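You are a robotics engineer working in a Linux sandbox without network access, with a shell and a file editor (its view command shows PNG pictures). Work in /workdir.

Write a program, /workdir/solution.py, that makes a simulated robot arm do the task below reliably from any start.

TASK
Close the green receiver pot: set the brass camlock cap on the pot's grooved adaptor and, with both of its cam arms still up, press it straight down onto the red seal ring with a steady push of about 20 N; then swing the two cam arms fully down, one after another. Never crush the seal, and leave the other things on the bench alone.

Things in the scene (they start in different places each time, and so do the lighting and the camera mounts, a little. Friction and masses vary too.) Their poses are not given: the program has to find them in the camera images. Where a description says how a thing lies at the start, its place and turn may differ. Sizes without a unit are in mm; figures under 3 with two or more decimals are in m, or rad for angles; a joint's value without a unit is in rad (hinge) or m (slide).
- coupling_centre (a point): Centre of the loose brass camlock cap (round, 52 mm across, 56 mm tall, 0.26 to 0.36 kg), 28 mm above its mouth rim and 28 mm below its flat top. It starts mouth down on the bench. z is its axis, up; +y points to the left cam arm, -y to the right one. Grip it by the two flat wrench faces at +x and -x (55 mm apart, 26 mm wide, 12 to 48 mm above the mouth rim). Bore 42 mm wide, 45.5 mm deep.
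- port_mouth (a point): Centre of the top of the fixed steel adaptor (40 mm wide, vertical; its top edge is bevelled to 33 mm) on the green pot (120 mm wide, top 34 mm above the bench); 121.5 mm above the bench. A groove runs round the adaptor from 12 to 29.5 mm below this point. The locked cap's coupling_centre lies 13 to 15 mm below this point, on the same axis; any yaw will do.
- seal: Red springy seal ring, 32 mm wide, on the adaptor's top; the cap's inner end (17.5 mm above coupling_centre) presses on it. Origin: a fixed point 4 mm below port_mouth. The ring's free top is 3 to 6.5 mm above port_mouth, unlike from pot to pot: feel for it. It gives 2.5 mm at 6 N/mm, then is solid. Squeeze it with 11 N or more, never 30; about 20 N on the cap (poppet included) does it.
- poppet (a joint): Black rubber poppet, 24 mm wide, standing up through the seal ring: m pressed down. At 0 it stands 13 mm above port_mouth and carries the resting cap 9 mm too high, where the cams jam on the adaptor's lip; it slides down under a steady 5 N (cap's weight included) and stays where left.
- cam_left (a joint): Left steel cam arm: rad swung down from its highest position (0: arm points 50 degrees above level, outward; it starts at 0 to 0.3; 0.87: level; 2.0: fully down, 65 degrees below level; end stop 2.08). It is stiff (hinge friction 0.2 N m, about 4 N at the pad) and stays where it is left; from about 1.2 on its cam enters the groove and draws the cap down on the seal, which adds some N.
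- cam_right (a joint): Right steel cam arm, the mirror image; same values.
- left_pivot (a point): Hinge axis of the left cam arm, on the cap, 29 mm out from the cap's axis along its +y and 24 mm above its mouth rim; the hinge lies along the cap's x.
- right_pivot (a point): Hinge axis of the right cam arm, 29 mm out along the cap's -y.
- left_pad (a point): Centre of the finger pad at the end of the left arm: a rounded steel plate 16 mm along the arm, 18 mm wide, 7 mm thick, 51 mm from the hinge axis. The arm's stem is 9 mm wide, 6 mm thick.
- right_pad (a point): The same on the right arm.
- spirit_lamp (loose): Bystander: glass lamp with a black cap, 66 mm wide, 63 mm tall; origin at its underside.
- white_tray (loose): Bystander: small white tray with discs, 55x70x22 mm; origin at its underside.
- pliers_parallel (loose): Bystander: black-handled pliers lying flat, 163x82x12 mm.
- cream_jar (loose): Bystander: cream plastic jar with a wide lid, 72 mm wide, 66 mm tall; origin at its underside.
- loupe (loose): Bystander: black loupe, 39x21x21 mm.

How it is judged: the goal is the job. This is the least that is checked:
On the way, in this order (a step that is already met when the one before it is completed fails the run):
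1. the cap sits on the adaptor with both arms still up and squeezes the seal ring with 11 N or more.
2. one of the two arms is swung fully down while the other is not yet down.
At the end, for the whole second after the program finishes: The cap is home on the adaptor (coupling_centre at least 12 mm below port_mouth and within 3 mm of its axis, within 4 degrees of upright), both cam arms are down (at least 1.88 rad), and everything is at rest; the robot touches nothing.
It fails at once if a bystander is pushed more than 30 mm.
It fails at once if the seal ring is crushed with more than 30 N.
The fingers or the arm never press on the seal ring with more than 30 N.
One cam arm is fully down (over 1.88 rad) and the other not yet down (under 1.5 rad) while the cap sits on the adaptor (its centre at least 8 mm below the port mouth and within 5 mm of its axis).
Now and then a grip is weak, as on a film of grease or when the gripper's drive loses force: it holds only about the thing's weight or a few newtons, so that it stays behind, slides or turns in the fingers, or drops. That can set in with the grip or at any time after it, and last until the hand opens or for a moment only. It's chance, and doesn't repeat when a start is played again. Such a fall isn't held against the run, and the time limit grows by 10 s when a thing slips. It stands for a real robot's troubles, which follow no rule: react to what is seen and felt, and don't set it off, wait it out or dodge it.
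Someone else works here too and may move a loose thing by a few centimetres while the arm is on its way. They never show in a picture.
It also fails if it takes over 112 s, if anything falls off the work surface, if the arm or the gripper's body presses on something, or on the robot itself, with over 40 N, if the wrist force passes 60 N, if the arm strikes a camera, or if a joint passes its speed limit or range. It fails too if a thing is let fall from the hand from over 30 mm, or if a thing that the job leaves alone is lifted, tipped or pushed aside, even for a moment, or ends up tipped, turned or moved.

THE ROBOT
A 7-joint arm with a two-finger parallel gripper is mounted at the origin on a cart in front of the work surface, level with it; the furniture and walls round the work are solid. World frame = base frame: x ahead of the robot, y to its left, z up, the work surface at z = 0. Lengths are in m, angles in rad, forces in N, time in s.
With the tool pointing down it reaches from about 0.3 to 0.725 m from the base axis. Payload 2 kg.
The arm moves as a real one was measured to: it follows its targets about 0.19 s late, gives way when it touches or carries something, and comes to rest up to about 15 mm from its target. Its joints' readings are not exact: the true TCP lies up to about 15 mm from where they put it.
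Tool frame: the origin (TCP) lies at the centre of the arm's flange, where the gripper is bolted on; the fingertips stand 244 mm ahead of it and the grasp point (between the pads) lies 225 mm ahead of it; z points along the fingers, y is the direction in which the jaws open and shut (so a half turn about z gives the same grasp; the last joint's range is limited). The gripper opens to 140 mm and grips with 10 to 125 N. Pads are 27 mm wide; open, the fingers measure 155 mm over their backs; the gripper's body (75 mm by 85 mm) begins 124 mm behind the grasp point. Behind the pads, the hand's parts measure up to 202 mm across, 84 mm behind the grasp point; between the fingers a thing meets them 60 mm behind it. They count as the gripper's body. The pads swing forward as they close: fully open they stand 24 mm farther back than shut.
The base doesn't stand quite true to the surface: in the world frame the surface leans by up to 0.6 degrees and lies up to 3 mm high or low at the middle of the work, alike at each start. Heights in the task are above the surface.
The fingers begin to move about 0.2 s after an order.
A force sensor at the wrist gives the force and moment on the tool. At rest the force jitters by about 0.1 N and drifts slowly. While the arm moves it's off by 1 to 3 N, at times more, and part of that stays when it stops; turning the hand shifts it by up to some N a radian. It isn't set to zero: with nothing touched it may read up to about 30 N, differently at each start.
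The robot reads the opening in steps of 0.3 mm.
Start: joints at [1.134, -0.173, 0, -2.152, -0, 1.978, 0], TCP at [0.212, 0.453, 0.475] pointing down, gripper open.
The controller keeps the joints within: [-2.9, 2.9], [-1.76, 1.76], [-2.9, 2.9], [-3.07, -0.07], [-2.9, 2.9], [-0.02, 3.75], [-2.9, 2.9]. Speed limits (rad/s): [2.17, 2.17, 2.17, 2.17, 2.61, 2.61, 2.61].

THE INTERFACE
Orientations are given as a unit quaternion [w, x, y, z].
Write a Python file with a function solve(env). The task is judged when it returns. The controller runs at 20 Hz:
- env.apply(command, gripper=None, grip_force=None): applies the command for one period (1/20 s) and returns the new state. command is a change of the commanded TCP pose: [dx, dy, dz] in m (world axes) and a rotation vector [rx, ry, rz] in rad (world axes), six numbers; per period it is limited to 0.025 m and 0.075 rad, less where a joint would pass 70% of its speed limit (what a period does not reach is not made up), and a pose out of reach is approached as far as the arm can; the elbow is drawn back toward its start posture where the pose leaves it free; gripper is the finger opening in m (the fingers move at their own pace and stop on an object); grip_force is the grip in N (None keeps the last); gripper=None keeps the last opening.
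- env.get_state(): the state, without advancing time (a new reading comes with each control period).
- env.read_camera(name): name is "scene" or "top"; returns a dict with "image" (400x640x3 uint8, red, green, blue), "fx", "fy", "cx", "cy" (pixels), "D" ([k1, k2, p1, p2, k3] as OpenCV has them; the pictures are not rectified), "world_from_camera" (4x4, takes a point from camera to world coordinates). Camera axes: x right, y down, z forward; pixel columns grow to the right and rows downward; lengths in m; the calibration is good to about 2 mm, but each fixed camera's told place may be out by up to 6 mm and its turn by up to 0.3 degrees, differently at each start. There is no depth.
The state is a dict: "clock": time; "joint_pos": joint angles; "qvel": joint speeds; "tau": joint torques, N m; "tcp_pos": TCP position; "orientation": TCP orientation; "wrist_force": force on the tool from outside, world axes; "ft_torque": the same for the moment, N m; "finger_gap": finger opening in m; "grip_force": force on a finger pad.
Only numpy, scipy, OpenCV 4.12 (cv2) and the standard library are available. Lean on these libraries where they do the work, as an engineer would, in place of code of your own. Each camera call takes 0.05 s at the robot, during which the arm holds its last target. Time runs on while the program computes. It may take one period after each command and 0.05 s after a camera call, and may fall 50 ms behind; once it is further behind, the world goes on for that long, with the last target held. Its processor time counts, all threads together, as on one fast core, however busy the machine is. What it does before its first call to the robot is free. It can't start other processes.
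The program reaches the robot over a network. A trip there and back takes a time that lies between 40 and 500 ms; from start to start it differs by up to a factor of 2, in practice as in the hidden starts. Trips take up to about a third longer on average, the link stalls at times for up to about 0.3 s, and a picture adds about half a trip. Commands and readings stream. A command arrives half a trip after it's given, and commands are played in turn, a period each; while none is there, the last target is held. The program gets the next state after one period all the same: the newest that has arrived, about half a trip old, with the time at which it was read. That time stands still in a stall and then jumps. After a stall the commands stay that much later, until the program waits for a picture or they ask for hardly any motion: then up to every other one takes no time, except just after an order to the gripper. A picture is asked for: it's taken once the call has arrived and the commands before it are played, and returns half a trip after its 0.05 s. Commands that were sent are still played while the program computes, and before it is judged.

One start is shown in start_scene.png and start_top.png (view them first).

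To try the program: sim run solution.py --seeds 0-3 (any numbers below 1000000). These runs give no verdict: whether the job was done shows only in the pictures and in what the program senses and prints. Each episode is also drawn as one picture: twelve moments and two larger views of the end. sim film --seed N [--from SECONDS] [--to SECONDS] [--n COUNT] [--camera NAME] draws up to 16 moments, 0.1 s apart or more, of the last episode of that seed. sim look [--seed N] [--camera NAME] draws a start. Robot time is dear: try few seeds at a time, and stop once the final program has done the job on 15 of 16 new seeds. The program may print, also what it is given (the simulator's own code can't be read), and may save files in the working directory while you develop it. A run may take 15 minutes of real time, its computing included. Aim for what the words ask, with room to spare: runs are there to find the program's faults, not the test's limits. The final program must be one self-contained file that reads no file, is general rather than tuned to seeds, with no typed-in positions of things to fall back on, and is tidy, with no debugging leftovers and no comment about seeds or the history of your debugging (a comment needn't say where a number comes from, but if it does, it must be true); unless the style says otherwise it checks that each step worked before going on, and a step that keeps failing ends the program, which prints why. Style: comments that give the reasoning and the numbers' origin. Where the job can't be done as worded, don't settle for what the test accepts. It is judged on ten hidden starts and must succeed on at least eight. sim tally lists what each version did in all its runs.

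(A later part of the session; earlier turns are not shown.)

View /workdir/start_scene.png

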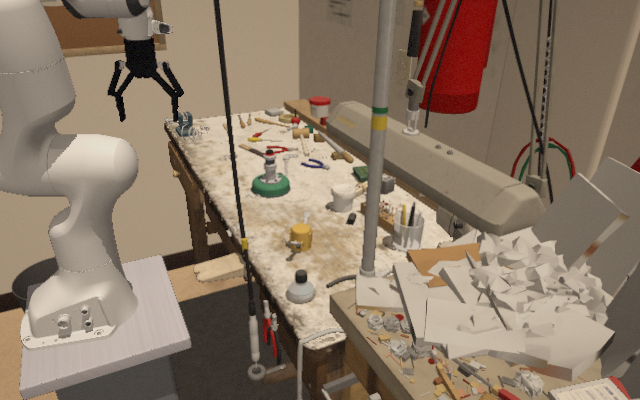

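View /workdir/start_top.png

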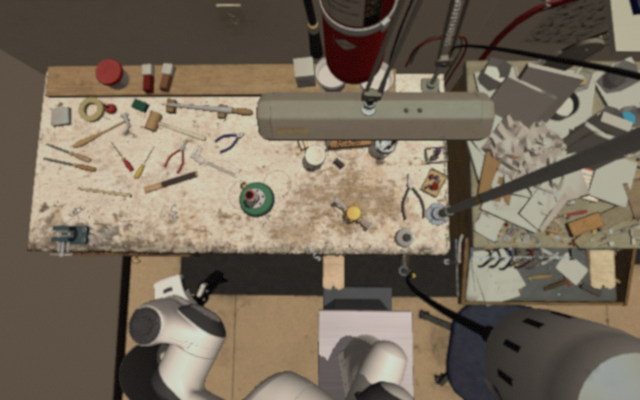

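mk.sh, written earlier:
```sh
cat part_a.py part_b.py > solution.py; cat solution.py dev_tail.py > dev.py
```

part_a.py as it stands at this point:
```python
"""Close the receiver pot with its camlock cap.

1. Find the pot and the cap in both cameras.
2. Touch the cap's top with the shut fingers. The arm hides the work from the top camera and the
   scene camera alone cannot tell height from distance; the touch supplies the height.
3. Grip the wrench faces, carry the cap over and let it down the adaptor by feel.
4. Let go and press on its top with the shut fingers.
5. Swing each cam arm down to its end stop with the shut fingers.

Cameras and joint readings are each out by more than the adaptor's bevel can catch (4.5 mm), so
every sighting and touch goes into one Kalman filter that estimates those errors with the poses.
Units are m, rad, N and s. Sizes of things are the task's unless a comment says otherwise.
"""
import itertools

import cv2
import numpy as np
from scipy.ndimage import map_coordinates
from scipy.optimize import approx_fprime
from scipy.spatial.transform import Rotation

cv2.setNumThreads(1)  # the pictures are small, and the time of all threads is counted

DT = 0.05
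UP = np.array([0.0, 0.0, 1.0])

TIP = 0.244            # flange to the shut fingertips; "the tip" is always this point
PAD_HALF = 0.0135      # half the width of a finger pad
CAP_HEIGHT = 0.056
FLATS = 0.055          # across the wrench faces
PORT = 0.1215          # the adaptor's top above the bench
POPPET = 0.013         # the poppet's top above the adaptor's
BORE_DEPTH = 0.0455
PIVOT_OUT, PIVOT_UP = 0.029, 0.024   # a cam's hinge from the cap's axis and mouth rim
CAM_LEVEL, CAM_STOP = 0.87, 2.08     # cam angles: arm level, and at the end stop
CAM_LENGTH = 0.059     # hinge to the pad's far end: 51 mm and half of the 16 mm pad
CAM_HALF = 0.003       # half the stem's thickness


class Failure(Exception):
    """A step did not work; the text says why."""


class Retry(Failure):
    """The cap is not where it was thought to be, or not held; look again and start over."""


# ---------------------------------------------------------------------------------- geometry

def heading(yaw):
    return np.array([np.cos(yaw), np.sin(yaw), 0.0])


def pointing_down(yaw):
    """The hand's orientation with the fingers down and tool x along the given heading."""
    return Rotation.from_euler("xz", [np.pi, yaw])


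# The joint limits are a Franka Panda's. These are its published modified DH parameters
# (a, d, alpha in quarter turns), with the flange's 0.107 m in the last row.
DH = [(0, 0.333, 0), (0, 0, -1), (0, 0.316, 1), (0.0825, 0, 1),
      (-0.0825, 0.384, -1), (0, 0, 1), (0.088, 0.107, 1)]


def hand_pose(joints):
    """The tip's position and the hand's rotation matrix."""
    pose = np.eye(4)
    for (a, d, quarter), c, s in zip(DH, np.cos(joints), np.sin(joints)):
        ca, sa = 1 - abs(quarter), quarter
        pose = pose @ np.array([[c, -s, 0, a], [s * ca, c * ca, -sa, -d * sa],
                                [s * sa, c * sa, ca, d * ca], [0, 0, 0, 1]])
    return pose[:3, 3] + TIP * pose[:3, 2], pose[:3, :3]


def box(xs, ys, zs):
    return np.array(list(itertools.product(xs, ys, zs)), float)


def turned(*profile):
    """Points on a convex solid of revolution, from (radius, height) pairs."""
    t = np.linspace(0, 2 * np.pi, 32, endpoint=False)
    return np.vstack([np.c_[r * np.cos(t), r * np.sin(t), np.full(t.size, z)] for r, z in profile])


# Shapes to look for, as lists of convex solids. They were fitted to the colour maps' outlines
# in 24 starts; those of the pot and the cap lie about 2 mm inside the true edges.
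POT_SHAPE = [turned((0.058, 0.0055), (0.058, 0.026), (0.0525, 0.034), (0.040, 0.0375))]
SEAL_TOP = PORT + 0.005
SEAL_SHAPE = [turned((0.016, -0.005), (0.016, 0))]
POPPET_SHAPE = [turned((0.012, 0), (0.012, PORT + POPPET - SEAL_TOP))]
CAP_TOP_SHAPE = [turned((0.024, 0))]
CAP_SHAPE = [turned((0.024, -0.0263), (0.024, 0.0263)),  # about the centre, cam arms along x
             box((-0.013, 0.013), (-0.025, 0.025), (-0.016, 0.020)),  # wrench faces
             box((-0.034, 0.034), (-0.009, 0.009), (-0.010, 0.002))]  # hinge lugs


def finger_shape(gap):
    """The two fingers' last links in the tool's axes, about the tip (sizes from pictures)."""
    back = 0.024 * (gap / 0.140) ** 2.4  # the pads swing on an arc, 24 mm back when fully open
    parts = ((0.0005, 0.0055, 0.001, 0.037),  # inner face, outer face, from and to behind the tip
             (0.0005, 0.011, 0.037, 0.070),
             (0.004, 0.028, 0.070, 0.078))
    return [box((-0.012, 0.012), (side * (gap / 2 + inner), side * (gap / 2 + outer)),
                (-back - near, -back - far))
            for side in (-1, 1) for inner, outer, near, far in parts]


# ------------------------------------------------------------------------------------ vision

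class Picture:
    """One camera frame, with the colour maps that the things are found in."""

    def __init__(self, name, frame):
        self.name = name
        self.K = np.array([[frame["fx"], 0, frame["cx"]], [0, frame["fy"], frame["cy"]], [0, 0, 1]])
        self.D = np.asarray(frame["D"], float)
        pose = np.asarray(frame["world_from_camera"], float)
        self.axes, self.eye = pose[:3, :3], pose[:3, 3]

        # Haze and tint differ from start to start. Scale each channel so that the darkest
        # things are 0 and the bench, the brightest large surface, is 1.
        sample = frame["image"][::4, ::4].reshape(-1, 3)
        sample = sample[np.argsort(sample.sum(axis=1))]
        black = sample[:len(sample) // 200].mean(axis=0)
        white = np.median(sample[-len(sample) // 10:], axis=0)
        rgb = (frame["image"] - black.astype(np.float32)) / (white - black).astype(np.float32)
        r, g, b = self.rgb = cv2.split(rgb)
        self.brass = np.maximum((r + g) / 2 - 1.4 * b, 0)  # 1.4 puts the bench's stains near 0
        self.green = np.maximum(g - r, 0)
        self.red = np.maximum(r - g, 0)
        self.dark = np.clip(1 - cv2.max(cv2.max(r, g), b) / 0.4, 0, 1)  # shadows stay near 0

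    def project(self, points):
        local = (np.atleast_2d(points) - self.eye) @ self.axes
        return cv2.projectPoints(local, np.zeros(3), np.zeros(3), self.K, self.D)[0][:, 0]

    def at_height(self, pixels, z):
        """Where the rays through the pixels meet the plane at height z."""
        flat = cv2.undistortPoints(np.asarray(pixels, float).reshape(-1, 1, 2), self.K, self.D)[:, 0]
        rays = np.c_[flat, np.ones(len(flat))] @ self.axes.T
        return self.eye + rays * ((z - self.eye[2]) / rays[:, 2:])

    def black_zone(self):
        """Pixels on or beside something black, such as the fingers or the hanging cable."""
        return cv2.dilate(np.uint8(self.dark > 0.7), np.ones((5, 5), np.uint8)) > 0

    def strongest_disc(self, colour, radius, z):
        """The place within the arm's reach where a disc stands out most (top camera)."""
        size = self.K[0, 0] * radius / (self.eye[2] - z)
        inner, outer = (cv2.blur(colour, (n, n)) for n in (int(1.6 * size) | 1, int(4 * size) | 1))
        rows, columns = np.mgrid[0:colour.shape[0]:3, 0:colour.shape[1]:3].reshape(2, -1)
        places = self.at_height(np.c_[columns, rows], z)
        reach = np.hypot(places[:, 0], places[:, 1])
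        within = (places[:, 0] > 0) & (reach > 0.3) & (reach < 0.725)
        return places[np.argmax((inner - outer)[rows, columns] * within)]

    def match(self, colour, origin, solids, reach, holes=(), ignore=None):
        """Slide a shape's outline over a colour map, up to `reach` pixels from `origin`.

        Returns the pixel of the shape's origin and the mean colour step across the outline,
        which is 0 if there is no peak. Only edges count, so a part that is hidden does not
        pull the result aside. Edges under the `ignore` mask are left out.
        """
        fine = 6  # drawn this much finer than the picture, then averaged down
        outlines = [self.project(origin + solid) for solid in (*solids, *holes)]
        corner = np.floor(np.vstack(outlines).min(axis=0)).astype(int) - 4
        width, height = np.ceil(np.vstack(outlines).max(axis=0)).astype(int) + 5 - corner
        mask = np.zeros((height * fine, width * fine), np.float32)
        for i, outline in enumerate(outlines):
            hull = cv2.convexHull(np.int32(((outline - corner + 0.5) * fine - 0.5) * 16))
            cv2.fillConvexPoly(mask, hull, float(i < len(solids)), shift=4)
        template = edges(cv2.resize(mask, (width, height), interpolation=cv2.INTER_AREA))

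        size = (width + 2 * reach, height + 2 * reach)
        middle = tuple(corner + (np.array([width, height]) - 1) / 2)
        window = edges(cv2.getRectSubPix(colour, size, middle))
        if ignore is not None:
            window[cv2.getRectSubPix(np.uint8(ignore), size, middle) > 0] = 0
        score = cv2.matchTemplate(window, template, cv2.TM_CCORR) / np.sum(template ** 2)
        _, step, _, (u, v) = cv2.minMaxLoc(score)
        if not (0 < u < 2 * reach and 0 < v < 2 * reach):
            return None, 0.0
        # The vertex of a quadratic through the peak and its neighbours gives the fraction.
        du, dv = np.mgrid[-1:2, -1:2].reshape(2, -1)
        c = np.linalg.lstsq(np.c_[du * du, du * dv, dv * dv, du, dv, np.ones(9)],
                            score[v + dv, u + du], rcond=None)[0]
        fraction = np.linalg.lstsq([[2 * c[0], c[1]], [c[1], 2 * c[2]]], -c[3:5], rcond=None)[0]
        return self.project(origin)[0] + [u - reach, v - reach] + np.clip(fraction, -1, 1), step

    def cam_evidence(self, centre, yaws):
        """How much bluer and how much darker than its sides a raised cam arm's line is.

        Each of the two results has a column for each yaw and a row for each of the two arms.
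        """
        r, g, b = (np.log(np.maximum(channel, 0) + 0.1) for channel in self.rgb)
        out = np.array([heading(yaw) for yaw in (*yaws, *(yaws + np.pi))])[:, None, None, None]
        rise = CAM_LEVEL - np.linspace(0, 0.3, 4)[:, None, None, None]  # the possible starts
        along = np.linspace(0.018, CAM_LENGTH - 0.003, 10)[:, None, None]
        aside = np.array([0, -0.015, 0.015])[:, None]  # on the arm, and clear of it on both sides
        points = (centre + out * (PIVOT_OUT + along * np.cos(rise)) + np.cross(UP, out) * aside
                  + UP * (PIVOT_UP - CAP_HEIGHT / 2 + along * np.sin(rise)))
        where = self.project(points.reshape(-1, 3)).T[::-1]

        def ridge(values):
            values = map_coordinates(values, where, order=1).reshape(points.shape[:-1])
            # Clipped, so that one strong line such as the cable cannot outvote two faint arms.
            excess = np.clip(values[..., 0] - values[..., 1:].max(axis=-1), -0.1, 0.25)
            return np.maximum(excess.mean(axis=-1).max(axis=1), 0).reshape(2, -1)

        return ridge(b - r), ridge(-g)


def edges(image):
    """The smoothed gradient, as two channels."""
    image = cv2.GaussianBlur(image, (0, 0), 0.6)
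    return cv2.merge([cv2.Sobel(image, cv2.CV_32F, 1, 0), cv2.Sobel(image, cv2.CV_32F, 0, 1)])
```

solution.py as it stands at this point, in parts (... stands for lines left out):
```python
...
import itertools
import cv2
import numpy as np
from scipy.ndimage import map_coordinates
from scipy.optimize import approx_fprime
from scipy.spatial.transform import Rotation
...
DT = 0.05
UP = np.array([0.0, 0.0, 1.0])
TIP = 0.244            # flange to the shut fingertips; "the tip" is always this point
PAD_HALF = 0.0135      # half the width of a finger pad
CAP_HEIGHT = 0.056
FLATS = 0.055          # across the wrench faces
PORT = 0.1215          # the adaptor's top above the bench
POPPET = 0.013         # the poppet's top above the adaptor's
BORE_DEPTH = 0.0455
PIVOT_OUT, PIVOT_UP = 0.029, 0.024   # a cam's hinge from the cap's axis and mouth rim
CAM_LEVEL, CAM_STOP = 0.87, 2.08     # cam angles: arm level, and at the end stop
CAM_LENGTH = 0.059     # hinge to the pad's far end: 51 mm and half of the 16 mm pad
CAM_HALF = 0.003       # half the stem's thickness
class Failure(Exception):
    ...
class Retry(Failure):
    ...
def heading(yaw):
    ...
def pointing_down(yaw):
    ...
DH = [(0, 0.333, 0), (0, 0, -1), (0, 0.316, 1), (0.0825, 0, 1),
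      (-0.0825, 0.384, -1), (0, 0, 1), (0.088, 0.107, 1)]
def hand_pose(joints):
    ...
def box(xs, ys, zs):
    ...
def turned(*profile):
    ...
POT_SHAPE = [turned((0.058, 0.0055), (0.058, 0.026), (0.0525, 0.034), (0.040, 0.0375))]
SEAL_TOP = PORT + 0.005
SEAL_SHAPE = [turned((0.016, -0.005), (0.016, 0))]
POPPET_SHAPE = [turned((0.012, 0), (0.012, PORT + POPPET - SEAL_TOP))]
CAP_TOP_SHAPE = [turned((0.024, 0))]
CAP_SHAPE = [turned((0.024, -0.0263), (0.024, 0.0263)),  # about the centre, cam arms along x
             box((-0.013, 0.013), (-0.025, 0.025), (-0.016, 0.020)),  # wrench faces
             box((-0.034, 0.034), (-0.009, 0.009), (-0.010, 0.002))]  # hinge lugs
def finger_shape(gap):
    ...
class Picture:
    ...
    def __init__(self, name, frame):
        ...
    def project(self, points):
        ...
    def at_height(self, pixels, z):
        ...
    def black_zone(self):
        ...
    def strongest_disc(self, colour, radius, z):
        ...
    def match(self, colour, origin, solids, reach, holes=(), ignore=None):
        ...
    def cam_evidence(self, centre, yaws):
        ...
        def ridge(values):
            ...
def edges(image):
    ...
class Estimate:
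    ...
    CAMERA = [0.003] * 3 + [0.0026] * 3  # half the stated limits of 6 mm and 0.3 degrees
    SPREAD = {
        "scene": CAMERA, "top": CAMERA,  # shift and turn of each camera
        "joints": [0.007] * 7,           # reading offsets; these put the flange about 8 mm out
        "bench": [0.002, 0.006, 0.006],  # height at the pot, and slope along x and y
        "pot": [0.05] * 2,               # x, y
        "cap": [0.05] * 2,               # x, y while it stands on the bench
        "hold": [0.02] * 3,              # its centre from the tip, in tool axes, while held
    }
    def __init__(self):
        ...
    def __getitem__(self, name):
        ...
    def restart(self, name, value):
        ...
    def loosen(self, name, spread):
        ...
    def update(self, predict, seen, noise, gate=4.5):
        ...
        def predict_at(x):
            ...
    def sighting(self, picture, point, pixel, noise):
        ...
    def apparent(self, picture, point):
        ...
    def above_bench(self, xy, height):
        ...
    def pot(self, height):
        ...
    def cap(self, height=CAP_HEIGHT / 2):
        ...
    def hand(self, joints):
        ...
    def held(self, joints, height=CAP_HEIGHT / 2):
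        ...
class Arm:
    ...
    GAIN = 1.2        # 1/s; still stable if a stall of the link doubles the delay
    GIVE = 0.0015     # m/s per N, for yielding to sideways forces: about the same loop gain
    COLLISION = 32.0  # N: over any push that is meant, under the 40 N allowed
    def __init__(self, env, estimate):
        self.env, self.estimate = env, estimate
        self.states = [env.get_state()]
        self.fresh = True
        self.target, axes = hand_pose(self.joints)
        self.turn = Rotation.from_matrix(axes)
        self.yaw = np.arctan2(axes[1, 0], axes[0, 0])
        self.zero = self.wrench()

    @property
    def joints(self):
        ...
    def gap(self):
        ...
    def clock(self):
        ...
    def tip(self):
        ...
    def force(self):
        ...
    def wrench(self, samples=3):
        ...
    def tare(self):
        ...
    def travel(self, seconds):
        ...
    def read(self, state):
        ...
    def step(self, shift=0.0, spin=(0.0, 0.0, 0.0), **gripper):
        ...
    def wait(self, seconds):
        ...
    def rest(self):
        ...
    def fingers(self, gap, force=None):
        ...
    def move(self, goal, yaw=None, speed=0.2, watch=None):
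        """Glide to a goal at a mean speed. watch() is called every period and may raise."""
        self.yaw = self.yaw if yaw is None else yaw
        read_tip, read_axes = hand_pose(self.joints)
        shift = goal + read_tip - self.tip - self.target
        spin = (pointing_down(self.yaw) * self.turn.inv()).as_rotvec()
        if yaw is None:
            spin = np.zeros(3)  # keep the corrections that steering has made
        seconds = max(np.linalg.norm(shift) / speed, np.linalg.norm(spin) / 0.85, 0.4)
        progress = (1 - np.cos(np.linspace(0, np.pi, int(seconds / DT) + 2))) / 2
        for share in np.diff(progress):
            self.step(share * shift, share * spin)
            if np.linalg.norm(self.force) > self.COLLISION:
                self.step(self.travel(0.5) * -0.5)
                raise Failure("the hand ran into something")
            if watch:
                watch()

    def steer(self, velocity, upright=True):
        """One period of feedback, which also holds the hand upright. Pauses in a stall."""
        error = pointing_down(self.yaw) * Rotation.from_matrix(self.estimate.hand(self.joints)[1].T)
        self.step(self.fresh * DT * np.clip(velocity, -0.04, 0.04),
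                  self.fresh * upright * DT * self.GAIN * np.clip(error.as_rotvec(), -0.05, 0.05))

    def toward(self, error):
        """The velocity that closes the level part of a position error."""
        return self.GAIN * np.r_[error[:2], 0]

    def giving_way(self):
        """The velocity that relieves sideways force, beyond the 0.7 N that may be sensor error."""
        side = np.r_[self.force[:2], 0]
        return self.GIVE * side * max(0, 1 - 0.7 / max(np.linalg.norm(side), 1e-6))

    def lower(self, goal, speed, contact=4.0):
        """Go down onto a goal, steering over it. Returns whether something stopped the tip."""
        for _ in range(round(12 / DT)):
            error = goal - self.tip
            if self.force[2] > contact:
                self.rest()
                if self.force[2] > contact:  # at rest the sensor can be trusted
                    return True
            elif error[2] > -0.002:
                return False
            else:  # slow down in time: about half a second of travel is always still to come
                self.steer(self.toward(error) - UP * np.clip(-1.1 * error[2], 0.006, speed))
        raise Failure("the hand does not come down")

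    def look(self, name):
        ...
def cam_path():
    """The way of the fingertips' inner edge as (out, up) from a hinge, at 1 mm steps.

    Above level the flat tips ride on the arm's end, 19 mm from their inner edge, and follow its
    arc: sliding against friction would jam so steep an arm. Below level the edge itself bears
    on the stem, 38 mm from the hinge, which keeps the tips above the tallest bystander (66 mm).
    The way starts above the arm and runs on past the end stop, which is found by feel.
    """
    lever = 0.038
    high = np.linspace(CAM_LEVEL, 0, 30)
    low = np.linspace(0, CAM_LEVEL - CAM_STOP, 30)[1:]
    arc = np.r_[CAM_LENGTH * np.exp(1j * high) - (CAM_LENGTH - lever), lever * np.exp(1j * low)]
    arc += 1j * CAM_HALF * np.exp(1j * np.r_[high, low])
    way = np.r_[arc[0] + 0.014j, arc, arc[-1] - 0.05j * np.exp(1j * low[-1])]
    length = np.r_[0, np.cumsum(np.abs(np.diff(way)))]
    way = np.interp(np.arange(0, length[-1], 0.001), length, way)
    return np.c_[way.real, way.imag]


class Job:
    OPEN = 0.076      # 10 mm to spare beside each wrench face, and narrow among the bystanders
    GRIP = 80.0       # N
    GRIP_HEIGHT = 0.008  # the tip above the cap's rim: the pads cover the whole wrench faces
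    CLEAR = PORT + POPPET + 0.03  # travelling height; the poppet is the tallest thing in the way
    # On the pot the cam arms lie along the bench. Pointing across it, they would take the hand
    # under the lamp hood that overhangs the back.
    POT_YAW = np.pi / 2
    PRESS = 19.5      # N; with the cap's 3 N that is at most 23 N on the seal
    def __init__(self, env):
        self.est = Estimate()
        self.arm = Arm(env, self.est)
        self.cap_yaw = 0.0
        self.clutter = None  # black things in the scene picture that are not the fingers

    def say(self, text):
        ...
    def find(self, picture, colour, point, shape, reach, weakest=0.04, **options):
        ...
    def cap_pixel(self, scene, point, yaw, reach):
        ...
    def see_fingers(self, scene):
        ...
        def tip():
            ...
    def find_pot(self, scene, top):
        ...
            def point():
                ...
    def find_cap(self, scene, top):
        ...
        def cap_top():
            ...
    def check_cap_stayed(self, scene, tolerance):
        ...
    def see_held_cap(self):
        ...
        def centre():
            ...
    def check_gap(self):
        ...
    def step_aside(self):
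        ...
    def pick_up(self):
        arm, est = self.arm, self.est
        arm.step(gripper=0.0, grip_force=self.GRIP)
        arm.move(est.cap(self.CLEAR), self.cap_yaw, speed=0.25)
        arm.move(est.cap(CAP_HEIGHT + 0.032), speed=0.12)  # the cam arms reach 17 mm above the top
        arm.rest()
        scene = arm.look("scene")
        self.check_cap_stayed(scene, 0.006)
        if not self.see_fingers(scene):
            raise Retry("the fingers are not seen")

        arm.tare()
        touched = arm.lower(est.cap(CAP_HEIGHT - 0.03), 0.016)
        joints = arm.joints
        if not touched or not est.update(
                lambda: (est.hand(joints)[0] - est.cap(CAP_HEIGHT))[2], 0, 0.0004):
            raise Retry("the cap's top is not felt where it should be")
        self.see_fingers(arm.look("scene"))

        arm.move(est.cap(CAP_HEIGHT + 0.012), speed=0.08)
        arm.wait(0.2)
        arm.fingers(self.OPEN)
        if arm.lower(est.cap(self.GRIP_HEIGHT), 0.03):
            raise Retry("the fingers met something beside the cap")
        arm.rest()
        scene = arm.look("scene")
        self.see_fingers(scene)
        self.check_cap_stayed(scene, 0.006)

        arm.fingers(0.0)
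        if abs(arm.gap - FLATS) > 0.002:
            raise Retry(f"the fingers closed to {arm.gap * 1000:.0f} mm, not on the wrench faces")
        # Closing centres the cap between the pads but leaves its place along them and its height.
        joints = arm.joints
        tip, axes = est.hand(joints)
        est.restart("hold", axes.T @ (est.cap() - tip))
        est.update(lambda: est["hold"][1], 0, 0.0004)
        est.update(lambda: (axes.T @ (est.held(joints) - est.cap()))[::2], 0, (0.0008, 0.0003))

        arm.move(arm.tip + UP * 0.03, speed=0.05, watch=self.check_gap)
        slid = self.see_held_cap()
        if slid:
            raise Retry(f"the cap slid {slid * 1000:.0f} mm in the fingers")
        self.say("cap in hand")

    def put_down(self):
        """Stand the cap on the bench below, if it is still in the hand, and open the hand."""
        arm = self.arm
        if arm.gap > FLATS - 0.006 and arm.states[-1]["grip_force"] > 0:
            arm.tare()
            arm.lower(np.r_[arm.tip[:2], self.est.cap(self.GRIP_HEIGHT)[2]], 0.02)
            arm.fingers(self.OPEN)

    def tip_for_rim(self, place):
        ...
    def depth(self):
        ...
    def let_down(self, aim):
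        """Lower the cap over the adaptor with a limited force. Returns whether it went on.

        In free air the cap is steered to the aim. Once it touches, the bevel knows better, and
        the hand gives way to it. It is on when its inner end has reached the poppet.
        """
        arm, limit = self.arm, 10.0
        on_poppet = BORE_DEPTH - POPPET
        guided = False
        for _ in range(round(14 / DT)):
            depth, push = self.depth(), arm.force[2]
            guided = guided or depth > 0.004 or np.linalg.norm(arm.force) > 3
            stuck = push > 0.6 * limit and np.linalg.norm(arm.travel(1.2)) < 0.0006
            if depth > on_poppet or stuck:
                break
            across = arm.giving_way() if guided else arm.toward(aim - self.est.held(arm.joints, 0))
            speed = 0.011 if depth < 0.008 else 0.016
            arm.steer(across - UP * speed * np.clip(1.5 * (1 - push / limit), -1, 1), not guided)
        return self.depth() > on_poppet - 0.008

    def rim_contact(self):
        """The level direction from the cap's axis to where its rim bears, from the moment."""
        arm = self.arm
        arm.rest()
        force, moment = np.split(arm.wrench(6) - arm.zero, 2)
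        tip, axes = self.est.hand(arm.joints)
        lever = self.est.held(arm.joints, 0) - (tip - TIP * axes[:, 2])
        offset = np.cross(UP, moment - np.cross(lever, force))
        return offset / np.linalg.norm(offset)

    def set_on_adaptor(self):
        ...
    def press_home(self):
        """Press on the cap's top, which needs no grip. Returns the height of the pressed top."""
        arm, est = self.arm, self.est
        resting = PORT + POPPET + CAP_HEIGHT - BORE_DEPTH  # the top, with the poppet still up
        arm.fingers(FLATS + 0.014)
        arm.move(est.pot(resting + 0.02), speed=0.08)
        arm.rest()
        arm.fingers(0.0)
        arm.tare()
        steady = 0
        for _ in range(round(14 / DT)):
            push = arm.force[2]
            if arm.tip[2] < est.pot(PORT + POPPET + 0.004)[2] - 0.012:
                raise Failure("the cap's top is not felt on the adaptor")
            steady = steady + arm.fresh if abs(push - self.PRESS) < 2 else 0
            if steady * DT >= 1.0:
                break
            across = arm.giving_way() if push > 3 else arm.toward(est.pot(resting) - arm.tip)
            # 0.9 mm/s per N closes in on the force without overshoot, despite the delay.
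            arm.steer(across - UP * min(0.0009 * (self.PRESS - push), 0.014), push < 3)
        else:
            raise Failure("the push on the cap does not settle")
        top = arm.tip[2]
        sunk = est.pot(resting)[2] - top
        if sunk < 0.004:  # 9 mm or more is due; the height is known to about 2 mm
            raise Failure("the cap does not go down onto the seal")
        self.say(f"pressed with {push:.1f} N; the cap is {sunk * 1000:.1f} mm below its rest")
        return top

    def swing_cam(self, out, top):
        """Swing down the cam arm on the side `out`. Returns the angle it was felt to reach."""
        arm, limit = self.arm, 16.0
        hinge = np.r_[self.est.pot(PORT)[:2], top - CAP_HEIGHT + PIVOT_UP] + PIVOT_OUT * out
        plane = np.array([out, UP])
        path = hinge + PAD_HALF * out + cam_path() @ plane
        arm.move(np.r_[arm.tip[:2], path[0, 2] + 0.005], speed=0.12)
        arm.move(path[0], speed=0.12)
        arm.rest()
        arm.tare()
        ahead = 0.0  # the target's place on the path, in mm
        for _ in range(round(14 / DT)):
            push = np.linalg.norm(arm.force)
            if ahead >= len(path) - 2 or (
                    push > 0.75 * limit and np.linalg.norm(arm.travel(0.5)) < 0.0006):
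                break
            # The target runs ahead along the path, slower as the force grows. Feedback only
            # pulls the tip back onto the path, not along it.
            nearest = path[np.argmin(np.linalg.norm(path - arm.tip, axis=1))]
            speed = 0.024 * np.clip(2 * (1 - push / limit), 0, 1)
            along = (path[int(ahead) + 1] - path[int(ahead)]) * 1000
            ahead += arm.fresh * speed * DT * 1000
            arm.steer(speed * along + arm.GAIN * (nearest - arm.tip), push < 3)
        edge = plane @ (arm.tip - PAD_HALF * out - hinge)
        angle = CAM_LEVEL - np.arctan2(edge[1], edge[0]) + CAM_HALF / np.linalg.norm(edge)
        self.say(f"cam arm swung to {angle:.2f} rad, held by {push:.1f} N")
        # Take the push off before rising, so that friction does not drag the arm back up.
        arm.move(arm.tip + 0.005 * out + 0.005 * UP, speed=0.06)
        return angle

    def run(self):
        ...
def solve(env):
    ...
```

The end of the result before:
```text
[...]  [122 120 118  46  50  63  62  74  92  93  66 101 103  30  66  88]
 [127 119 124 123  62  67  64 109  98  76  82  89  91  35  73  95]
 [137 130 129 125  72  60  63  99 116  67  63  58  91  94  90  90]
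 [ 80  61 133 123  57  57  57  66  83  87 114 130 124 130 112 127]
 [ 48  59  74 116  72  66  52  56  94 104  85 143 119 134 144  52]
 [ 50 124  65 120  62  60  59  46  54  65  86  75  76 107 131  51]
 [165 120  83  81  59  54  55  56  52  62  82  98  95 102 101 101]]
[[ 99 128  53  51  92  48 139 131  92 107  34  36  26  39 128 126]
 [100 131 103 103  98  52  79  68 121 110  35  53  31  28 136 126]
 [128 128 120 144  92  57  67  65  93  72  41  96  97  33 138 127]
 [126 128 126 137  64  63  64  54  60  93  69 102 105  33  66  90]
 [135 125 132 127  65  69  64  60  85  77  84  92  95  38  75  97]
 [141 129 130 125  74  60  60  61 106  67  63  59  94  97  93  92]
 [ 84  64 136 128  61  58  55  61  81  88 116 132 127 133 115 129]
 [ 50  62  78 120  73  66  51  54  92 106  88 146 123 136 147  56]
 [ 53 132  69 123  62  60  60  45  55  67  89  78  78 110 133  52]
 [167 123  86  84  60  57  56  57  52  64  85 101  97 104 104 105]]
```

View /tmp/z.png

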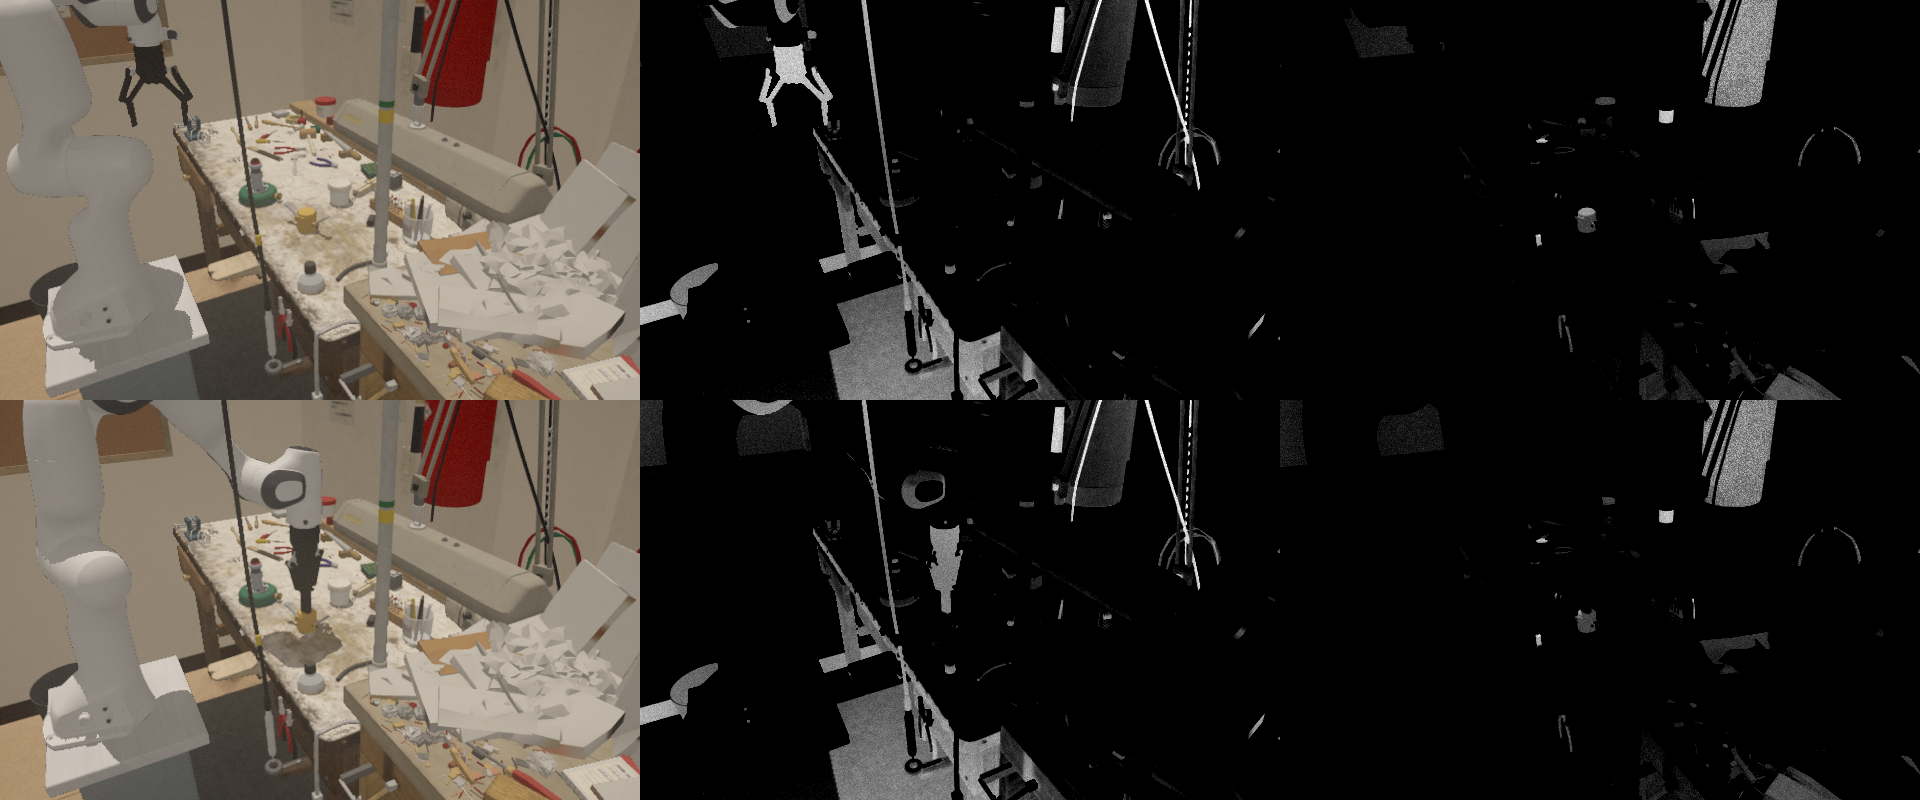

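```bash
cd /workdir; python3 - <<'E'
s=open('part_a.py').read()
a=s.index('        # Haze and tint');b=s.index('        rgb = (frame')
s=s[:a]+'''        # Glare and tint differ from start to start, and the glare is strongest round the bench.
        # Scale each channel so that in the picture's middle black is 0 and the bench is 1.
        rows, columns = frame["image"].shape[:2]
        middle = frame["image"][rows // 4:-rows // 4:2, columns // 4:-columns // 4:2].reshape(-1, 3)
        middle = middle[np.argsort(middle.sum(axis=1))]
        black = np.median(middle[:len(middle) // 50], axis=0)
        white = np.median(middle[-len(middle) // 4:], axis=0)
'''+s[b:]
open('part_a.py','w').write(s)
E
sh mk.sh; sed -i 's/x0=np.array.*/x0=np.array([6,66,6,11,37,72,28,12,12.5])/' t_fing.py; python3 t_fing.py
```

View /tmp/z.png

```text
[ 6.03 68.86  6.48 11.49 37.24 75.08 28.5  13.72 10.97] 43.68115826606751
[-4.41  0.65] [0.13 1.24] [0.02 0.26] 0.6817139387130737
[-4.88  0.03] [0.03 0.94] [-0.03  0.09] 0.7027002573013306
[-4.63  0.25] [-0.05  0.73] [ 0.03 -0.03] 0.6610067486763
[-4.71 -0.42] [-0.52  0.29] [ 0.43 -0.2 ] 0.6937993764877319
[-4.51 -0.15] [-0.01  0.87] [0.05 0.13] 0.6710882186889648
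[-4.4  -0.14] [-0.06  0.86] [0.13 0.06] 0.6465178728103638
[-4.11 -0.37] [-0.    0.92] [0.07 0.21] 0.6933784484863281
[-2.38 -1.55] [0.16 0.97] [ 0.  -0.1] 0.5618953704833984
[-2.35 -1.24] [0.05 1.24] [ 0.01 -0.22] 0.5846536159515381
[-2.98 -1.88] [0.11 0.57] [-0.08 -0.18] 0.5674865245819092
[-2.48 -1.53] [0.13 0.91] [-0.01 -0.13] 0.5604217648506165
[-2.36 -1.2 ] [0.17 1.32] [ 0.05 -0.17] 0.6057872176170349
[-3.03 -1.92] [0.06 0.6 ] [-0.04 -0.18] 0.5601413249969482
[-2.52 -1.54] [0.18 0.99] [ 0.01 -0.07] 0.5488937497138977
[-2.39 -1.21] [0.17 1.17] [ 0.01 -0.22] 0.5884009599685669
[-3.08 -1.89] [0.03 0.76] [-0.   -0.19] 0.5449347496032715
```

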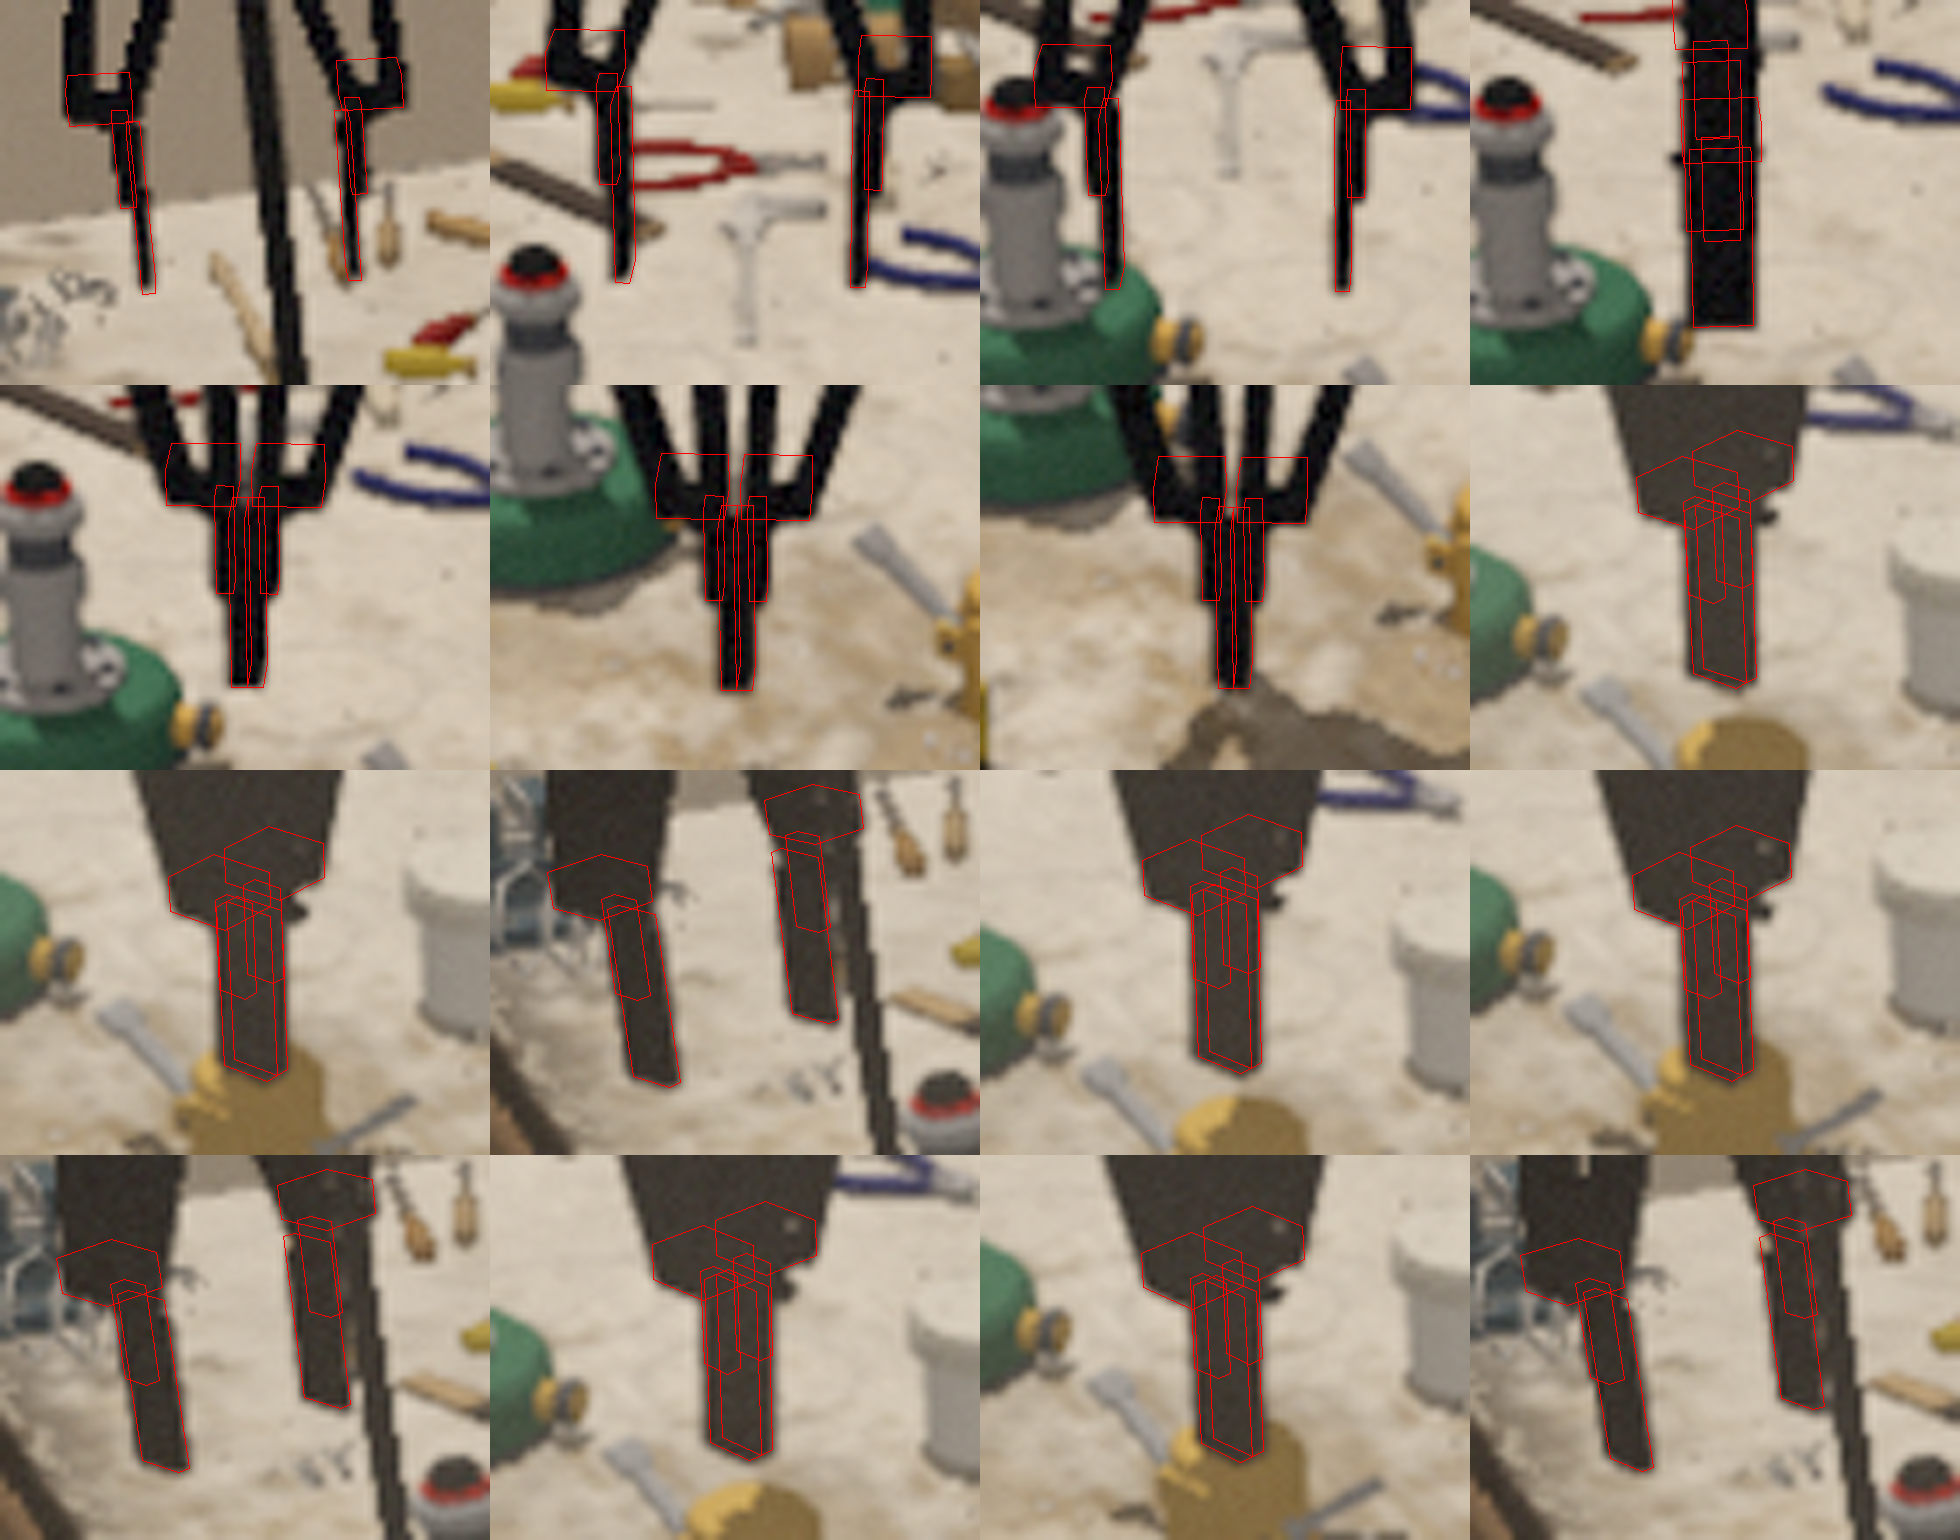

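```bash
cd /workdir; cat > t_fit.py <<'E'
from solution import *
import pickle,glob
from scipy.optimize import minimize
np.set_printoptions(precision=1,suppress=True,linewidth=200)
D=[]
for f in sorted(glob.glob('data/start*')):
    d=pickle.load(open(f,'rb'));t=Picture('top',d['top'][0]);s=Picture('scene',d['scene'][0])
    p=t.strongest_disc(t.green,.06,.03)*[1,1,0];uv,a=t.match(t.green,p,POT_SHAPE,10);p=t.at_height(uv,0)[0]
    uvr,b=t.match(t.red,p+UP*SEAL_TOP,SEAL_SHAPE,4,POPPET_SHAPE);pr=t.at_height(uvr,SEAL_TOP)[0]*[1,1,0]
    uvp,c=s.match(s.green,p,POT_SHAPE,14);ps=s.at_height(uvp,0)[0]
    q=t.strongest_disc(t.brass,.026,.056);uv,e=t.match(t.brass,q,CAP_TOP_SHAPE,6);q=t.at_height(uv,.056)[0]-UP*.028
    yaws=np.radians(np.arange(0,180,2.))
    uvs,g=s.match(s.brass,q,CAP_SHAPE[:1],14,ignore=s.black_zone());qs=s.at_height(uvs,.028)[0]
    a1,a2=t.cam_evidence(q,yaws);a3,_=s.cam_evidence(qs,yaws);yaw=yaws[(a1.sum(0)+a2.min(0)+.5*a3.sum(0)).argmax()]
    D.append((t,s,p,pr,ps,q,qs,yaw,s.black_zone()))
print([round(np.degrees(d[7])) for d in D])
def cap(x): return [turned((x[0]/1e3,-x[1]/1e3),(x[0]/1e3,(x[1]-x[2])/1e3),((x[0]-x[2])/1e3,x[1]/1e3)),box((-.013,.013),(-x[3]/1e3,x[3]/1e3),(-.016,.02)),box((-.034,.034),(-.009,.009),(-.010,.002))]
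for k in (1.0,1.15,1.4):
    for d in D:
        r,g,b=d[1].rgb;d[1].brass=np.maximum((r+g)/2-k*b,0)
    M=lambda x:[s.match(s.brass,qs,[Rotation.from_euler('z',yaw).apply(a) for a in cap(x)],4,ignore=bz) for t,s,p,pr,ps,q,qs,yaw,bz in D]
    r=minimize(lambda x:-np.mean([m[1] for m in M(x)]),[26,28,2,27.5],method='Powell',options=dict(xtol=.05,ftol=1e-3),bounds=[(22,28),(25,30),(0,6),(22,29)]);print(k,r.x,r.fun,min(m[1] for m in M(r.x)))
    E=[]
    for (t,s,p,pr,ps,q,qs,yaw,bz),m in zip(D,M(r.x)):
        E.append(np.r_[(ps-pr)[:2],(s.at_height(m[0],.028)[0]-q-ps+pr)[:2],(p-pr)[:2],(pr-q)[1]]*1e3)
    E=np.array(E);A=np.c_[np.ones(24),E[:,1],E[:,6]/100];c=np.linalg.lstsq(A,E[:,3],rcond=None)[0];print(E.mean(0),E.std(0),c*10,np.std(E[:,3]-A@c))
E
python3 t_fit.py
```

```text
[126, 112, 62, 74, 162, 142, 64, 82, 164, 68, 62, 74, 42, 130, 72, 72, 110, 90, 116, 10, 56, 170, 24, 10]
1.0 [23.9 27.2  0.  25.9] -0.24903116934001446 0.1406022161245346
[ -0.8  -3.2   0.8  -2.9  -0.3   0.1 203.3] [ 5.9  9.3  1.5  2.5  0.6  0.7 67.1] [-13.9  -1.3  -9.6] 2.191531084070879
1.15 [24.  26.6  0.1 25.6] -0.2609924158702294 0.1474331021308899
[ -0.8  -3.2   0.5  -3.4  -0.3   0.1 203.3] [ 5.9  9.3  1.4  2.4  0.6  0.7 67.1] [-19.5  -1.3  -8.9] 2.112291007441554
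1.4 [23.5 26.2  0.1 25.2] -0.2155955166866382 0.09028803557157516
[ -0.8  -3.2   0.5  -3.5  -0.3   0.1 203.3] [ 5.9  9.3  1.4  2.5  0.6  0.7 67.1] [-19.3  -1.4  -9.6] 2.144279637620017
```

```bash
cd /workdir; python3 - <<'E'
s=open('part_a.py').read()
a=s.index('    parts = ((0.0005');b=s.index('# ------------------------------------------------------------------------------------ vision')
s=s[:a]+'''    parts = (  # half width, inner face, outer face, and from and to behind the tip
        (0.011, 0.0, 0.006, 0.0007, 0.069),     # pad
        (0.0065, 0.005, 0.0115, 0.037, 0.075),  # rib on its back
        (0.0137, 0.003, 0.0285, 0.075, 0.089))  # knuckle
    return [box((-half, half), (side * (gap / 2 + inner), side * (gap / 2 + outer)),
                (-back - near, -back - far))
            for side in (-1, 1) for half, inner, outer, near, far in parts]


'''+s[b:]
s=s.replace("- 1.4 * b, 0)  # 1.4 puts the bench's stains near 0","- 1.2 * b, 0)  # 1.2 puts the bench's stains near 0")
s=s.replace("(0.024, -0.0263), (0.024, 0.0263)","(0.024, -0.0266), (0.024, 0.0266)").replace("(-0.025, 0.025)","(-0.0255, 0.0255)")
open('part_a.py','w').write(s)
s=open('part_b.py').read()
def rep(a,b):
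    global s
    assert a in s,a
    s=s.replace(a,b)
rep('''        self.zero = self.wrench()

''','''        self.zero = self.wrench()
        self.trim = np.zeros(3)  # how far to the side the target has to be while going down

''')
rep('''        self.yaw = self.yaw if yaw is None else yaw
        read_tip, read_axes = hand_pose(self.joints)
        shift = goal + read_tip - self.tip - self.target
        spin = (pointing_down(self.yaw) * self.turn.inv()).as_rotvec()
        if yaw is None:
            spin = np.zeros(3)  # keep the corrections that steering has made
''','''        shift = goal + hand_pose(self.joints)[0] - self.tip + self.trim - self.target
        spin = np.zeros(3)
        if yaw is not None:  # about the hand's own axis, which keeps the tilt that steering found
            spin, self.yaw = (self.yaw - yaw) * self.turn.apply(UP), yaw
''')
a=s.index('    def steer(self');b=s.index('    def giving_way')
s=s[:a]+'''    def steer(self, velocity, upright=False):
        """One period of feedback, which may also bring the hand upright. Pauses in a stall."""
        error = pointing_down(self.yaw) * Rotation.from_matrix(self.estimate.hand(self.joints)[1].T)
        self.step(self.fresh * DT * np.clip(velocity, -0.04, 0.04),
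                  self.fresh * upright * DT * self.GAIN * np.clip(error.as_rotvec(), -0.05, 0.05))

    def descend(self, error, speed):
        """One period of going down in free air while closing a level position error.

        Friction holds the tip some 4 mm to one side after rising and swings it back in the first
        8 mm down. Feedback waits for that; else it would correct the same error a second time.
        """
        sliding = self.travel(0.6)[2] < -min(0.005, 0.4 * speed)
        if sliding:
            self.trim = (self.target - hand_pose(self.joints)[0]) * [1, 1, 0]
        self.steer(sliding * self.GAIN * np.r_[error[:2], 0] - speed * UP, sliding)

'''+s[b:]
rep("self.steer(self.toward(error) - UP * np.clip(-1.1 * error[2], 0.006, speed))","self.descend(error, np.clip(-1.1 * error[2], 0.008, speed))")
rep("OPEN = 0.076      # 10 mm","OPEN = 0.082      # 13 mm")
rep("        self.cap_yaw = 0.0\n","        self.cap_yaw = 0.0\n        self.gripping = False\n")
rep('''        arm.fingers(0.0)
        if abs(arm.gap - FLATS)''','''        arm.fingers(0.0)
        self.gripping = True
        if abs(arm.gap - FLATS)''')
rep('''        if arm.gap > FLATS - 0.006 and arm.states[-1]["grip_force"] > 0:''','''        if self.gripping and arm.gap > FLATS - 0.006:''')
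rep('''            arm.fingers(self.OPEN)

    def tip_for''','''            arm.fingers(self.OPEN)
        self.gripping = False

    def tip_for''')
rep('''            across = arm.giving_way() if guided else arm.toward(aim - self.est.held(arm.joints, 0))
            speed = 0.011 if depth < 0.008 else 0.016
            arm.steer(across - UP * speed * np.clip(1.5 * (1 - push / limit), -1, 1), not guided)
''','''            if guided:
                arm.steer(arm.giving_way() - UP * 0.013 * np.clip(1.5 * (1 - push / limit), -1, 1))
            else:
                arm.descend(aim - self.est.held(arm.joints, 0), 0.011)
''')
rep('''            across = arm.giving_way() if push > 3 else arm.toward(est.pot(resting) - arm.tip)
            # 0.9 mm/s per N closes in on the force without overshoot, despite the delay.
            arm.steer(across - UP * min(0.0009 * (self.PRESS - push), 0.014), push < 3)
''','''            # 0.9 mm/s per N closes in on the force without overshoot, despite the delay.
            speed = min(0.0009 * (self.PRESS - push), 0.014)
            if arm.tip[2] > est.pot(resting + 0.003)[2] and push < 3:
                arm.descend(est.pot(resting) - arm.tip, speed)
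            else:
                arm.steer(arm.giving_way() - UP * speed)
''')
rep("arm.steer(speed * along + arm.GAIN * (nearest - arm.tip), push < 3)","arm.steer(speed * along + arm.GAIN * (nearest - arm.tip))")
rep("(tip - TIP * axes[:, 2])","(tip - SENSOR * axes[:, 2])")
rep("        arm.move(est.cap(CAP_HEIGHT + 0.012), speed=0.08)","        arm.move(est.cap(CAP_HEIGHT + 0.018), speed=0.08)")
open('part_b.py','w').write(s)
s=open('part_a.py').read()
rep("PAD_HALF =","SENSOR = TIP + 0.107   # the point that the wrist's moments are about (from measured pushes)\nPAD_HALF =")
open('part_a.py','w').write(s)
E
sh mk.sh; sim run dev.py --seeds 0
```

```text
seed 0: ran (60.23 s, 0.05 s of it while the program computed)
  peaks (forces smoothed over 0.04 s; joint_speed as a share of its limit): {'wrist_N': 18.46, 'joint_speed': 0.54}
  printed:
      0.6 s  cap at [0.502 0.113], cams along 112 deg
     15.5 s  cap in hand
     27.4 s  cap on the adaptor
     37.2 s  pressed with 18.1 N; the cap is 10.9 mm below its rest
     46.3 s  cam arm swung to 2.22 rad, held by 18.3 N
     56.3 s  cam arm swung to 2.02 rad, held by 6.8 N
     58.4 s  pot closed
    448_349 find_pot[-1.  1.] find_pot[ 0.1 -0.2] find_pot[-1.5 -1.4] find_cap[ 0.4 -0.2] find_cap[1.  0.8] check_cap_[0.1 0.1] see_finger[-1.6 -0.6] pick_up[-0.9] see_finger[0.  0.1] see_finger[0.1 0. ] check_cap_[0.8 0. ] pick_up[1.] pick_up[ 0. -0.] see_finger[0.1 0.1] see_held_c[-0.1  0.9] see_finger[ 0.9 -0.4] see_held_c[-0.1 -0.4] see_finger[ 0.2 -0.1] see_held_c[-0.4  0.1] set_on_ada[-2.1  0.4]
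    joints [-0.1 -2.8  0.4 -3.7 -0.6 -2.   0.2] bench [ 0.  -6.1  3.8] hold [ -1.1  -0.4 -20.4]
seed 0 drawn, picture: /workdir/pics/film_27_0.png
1 run
```

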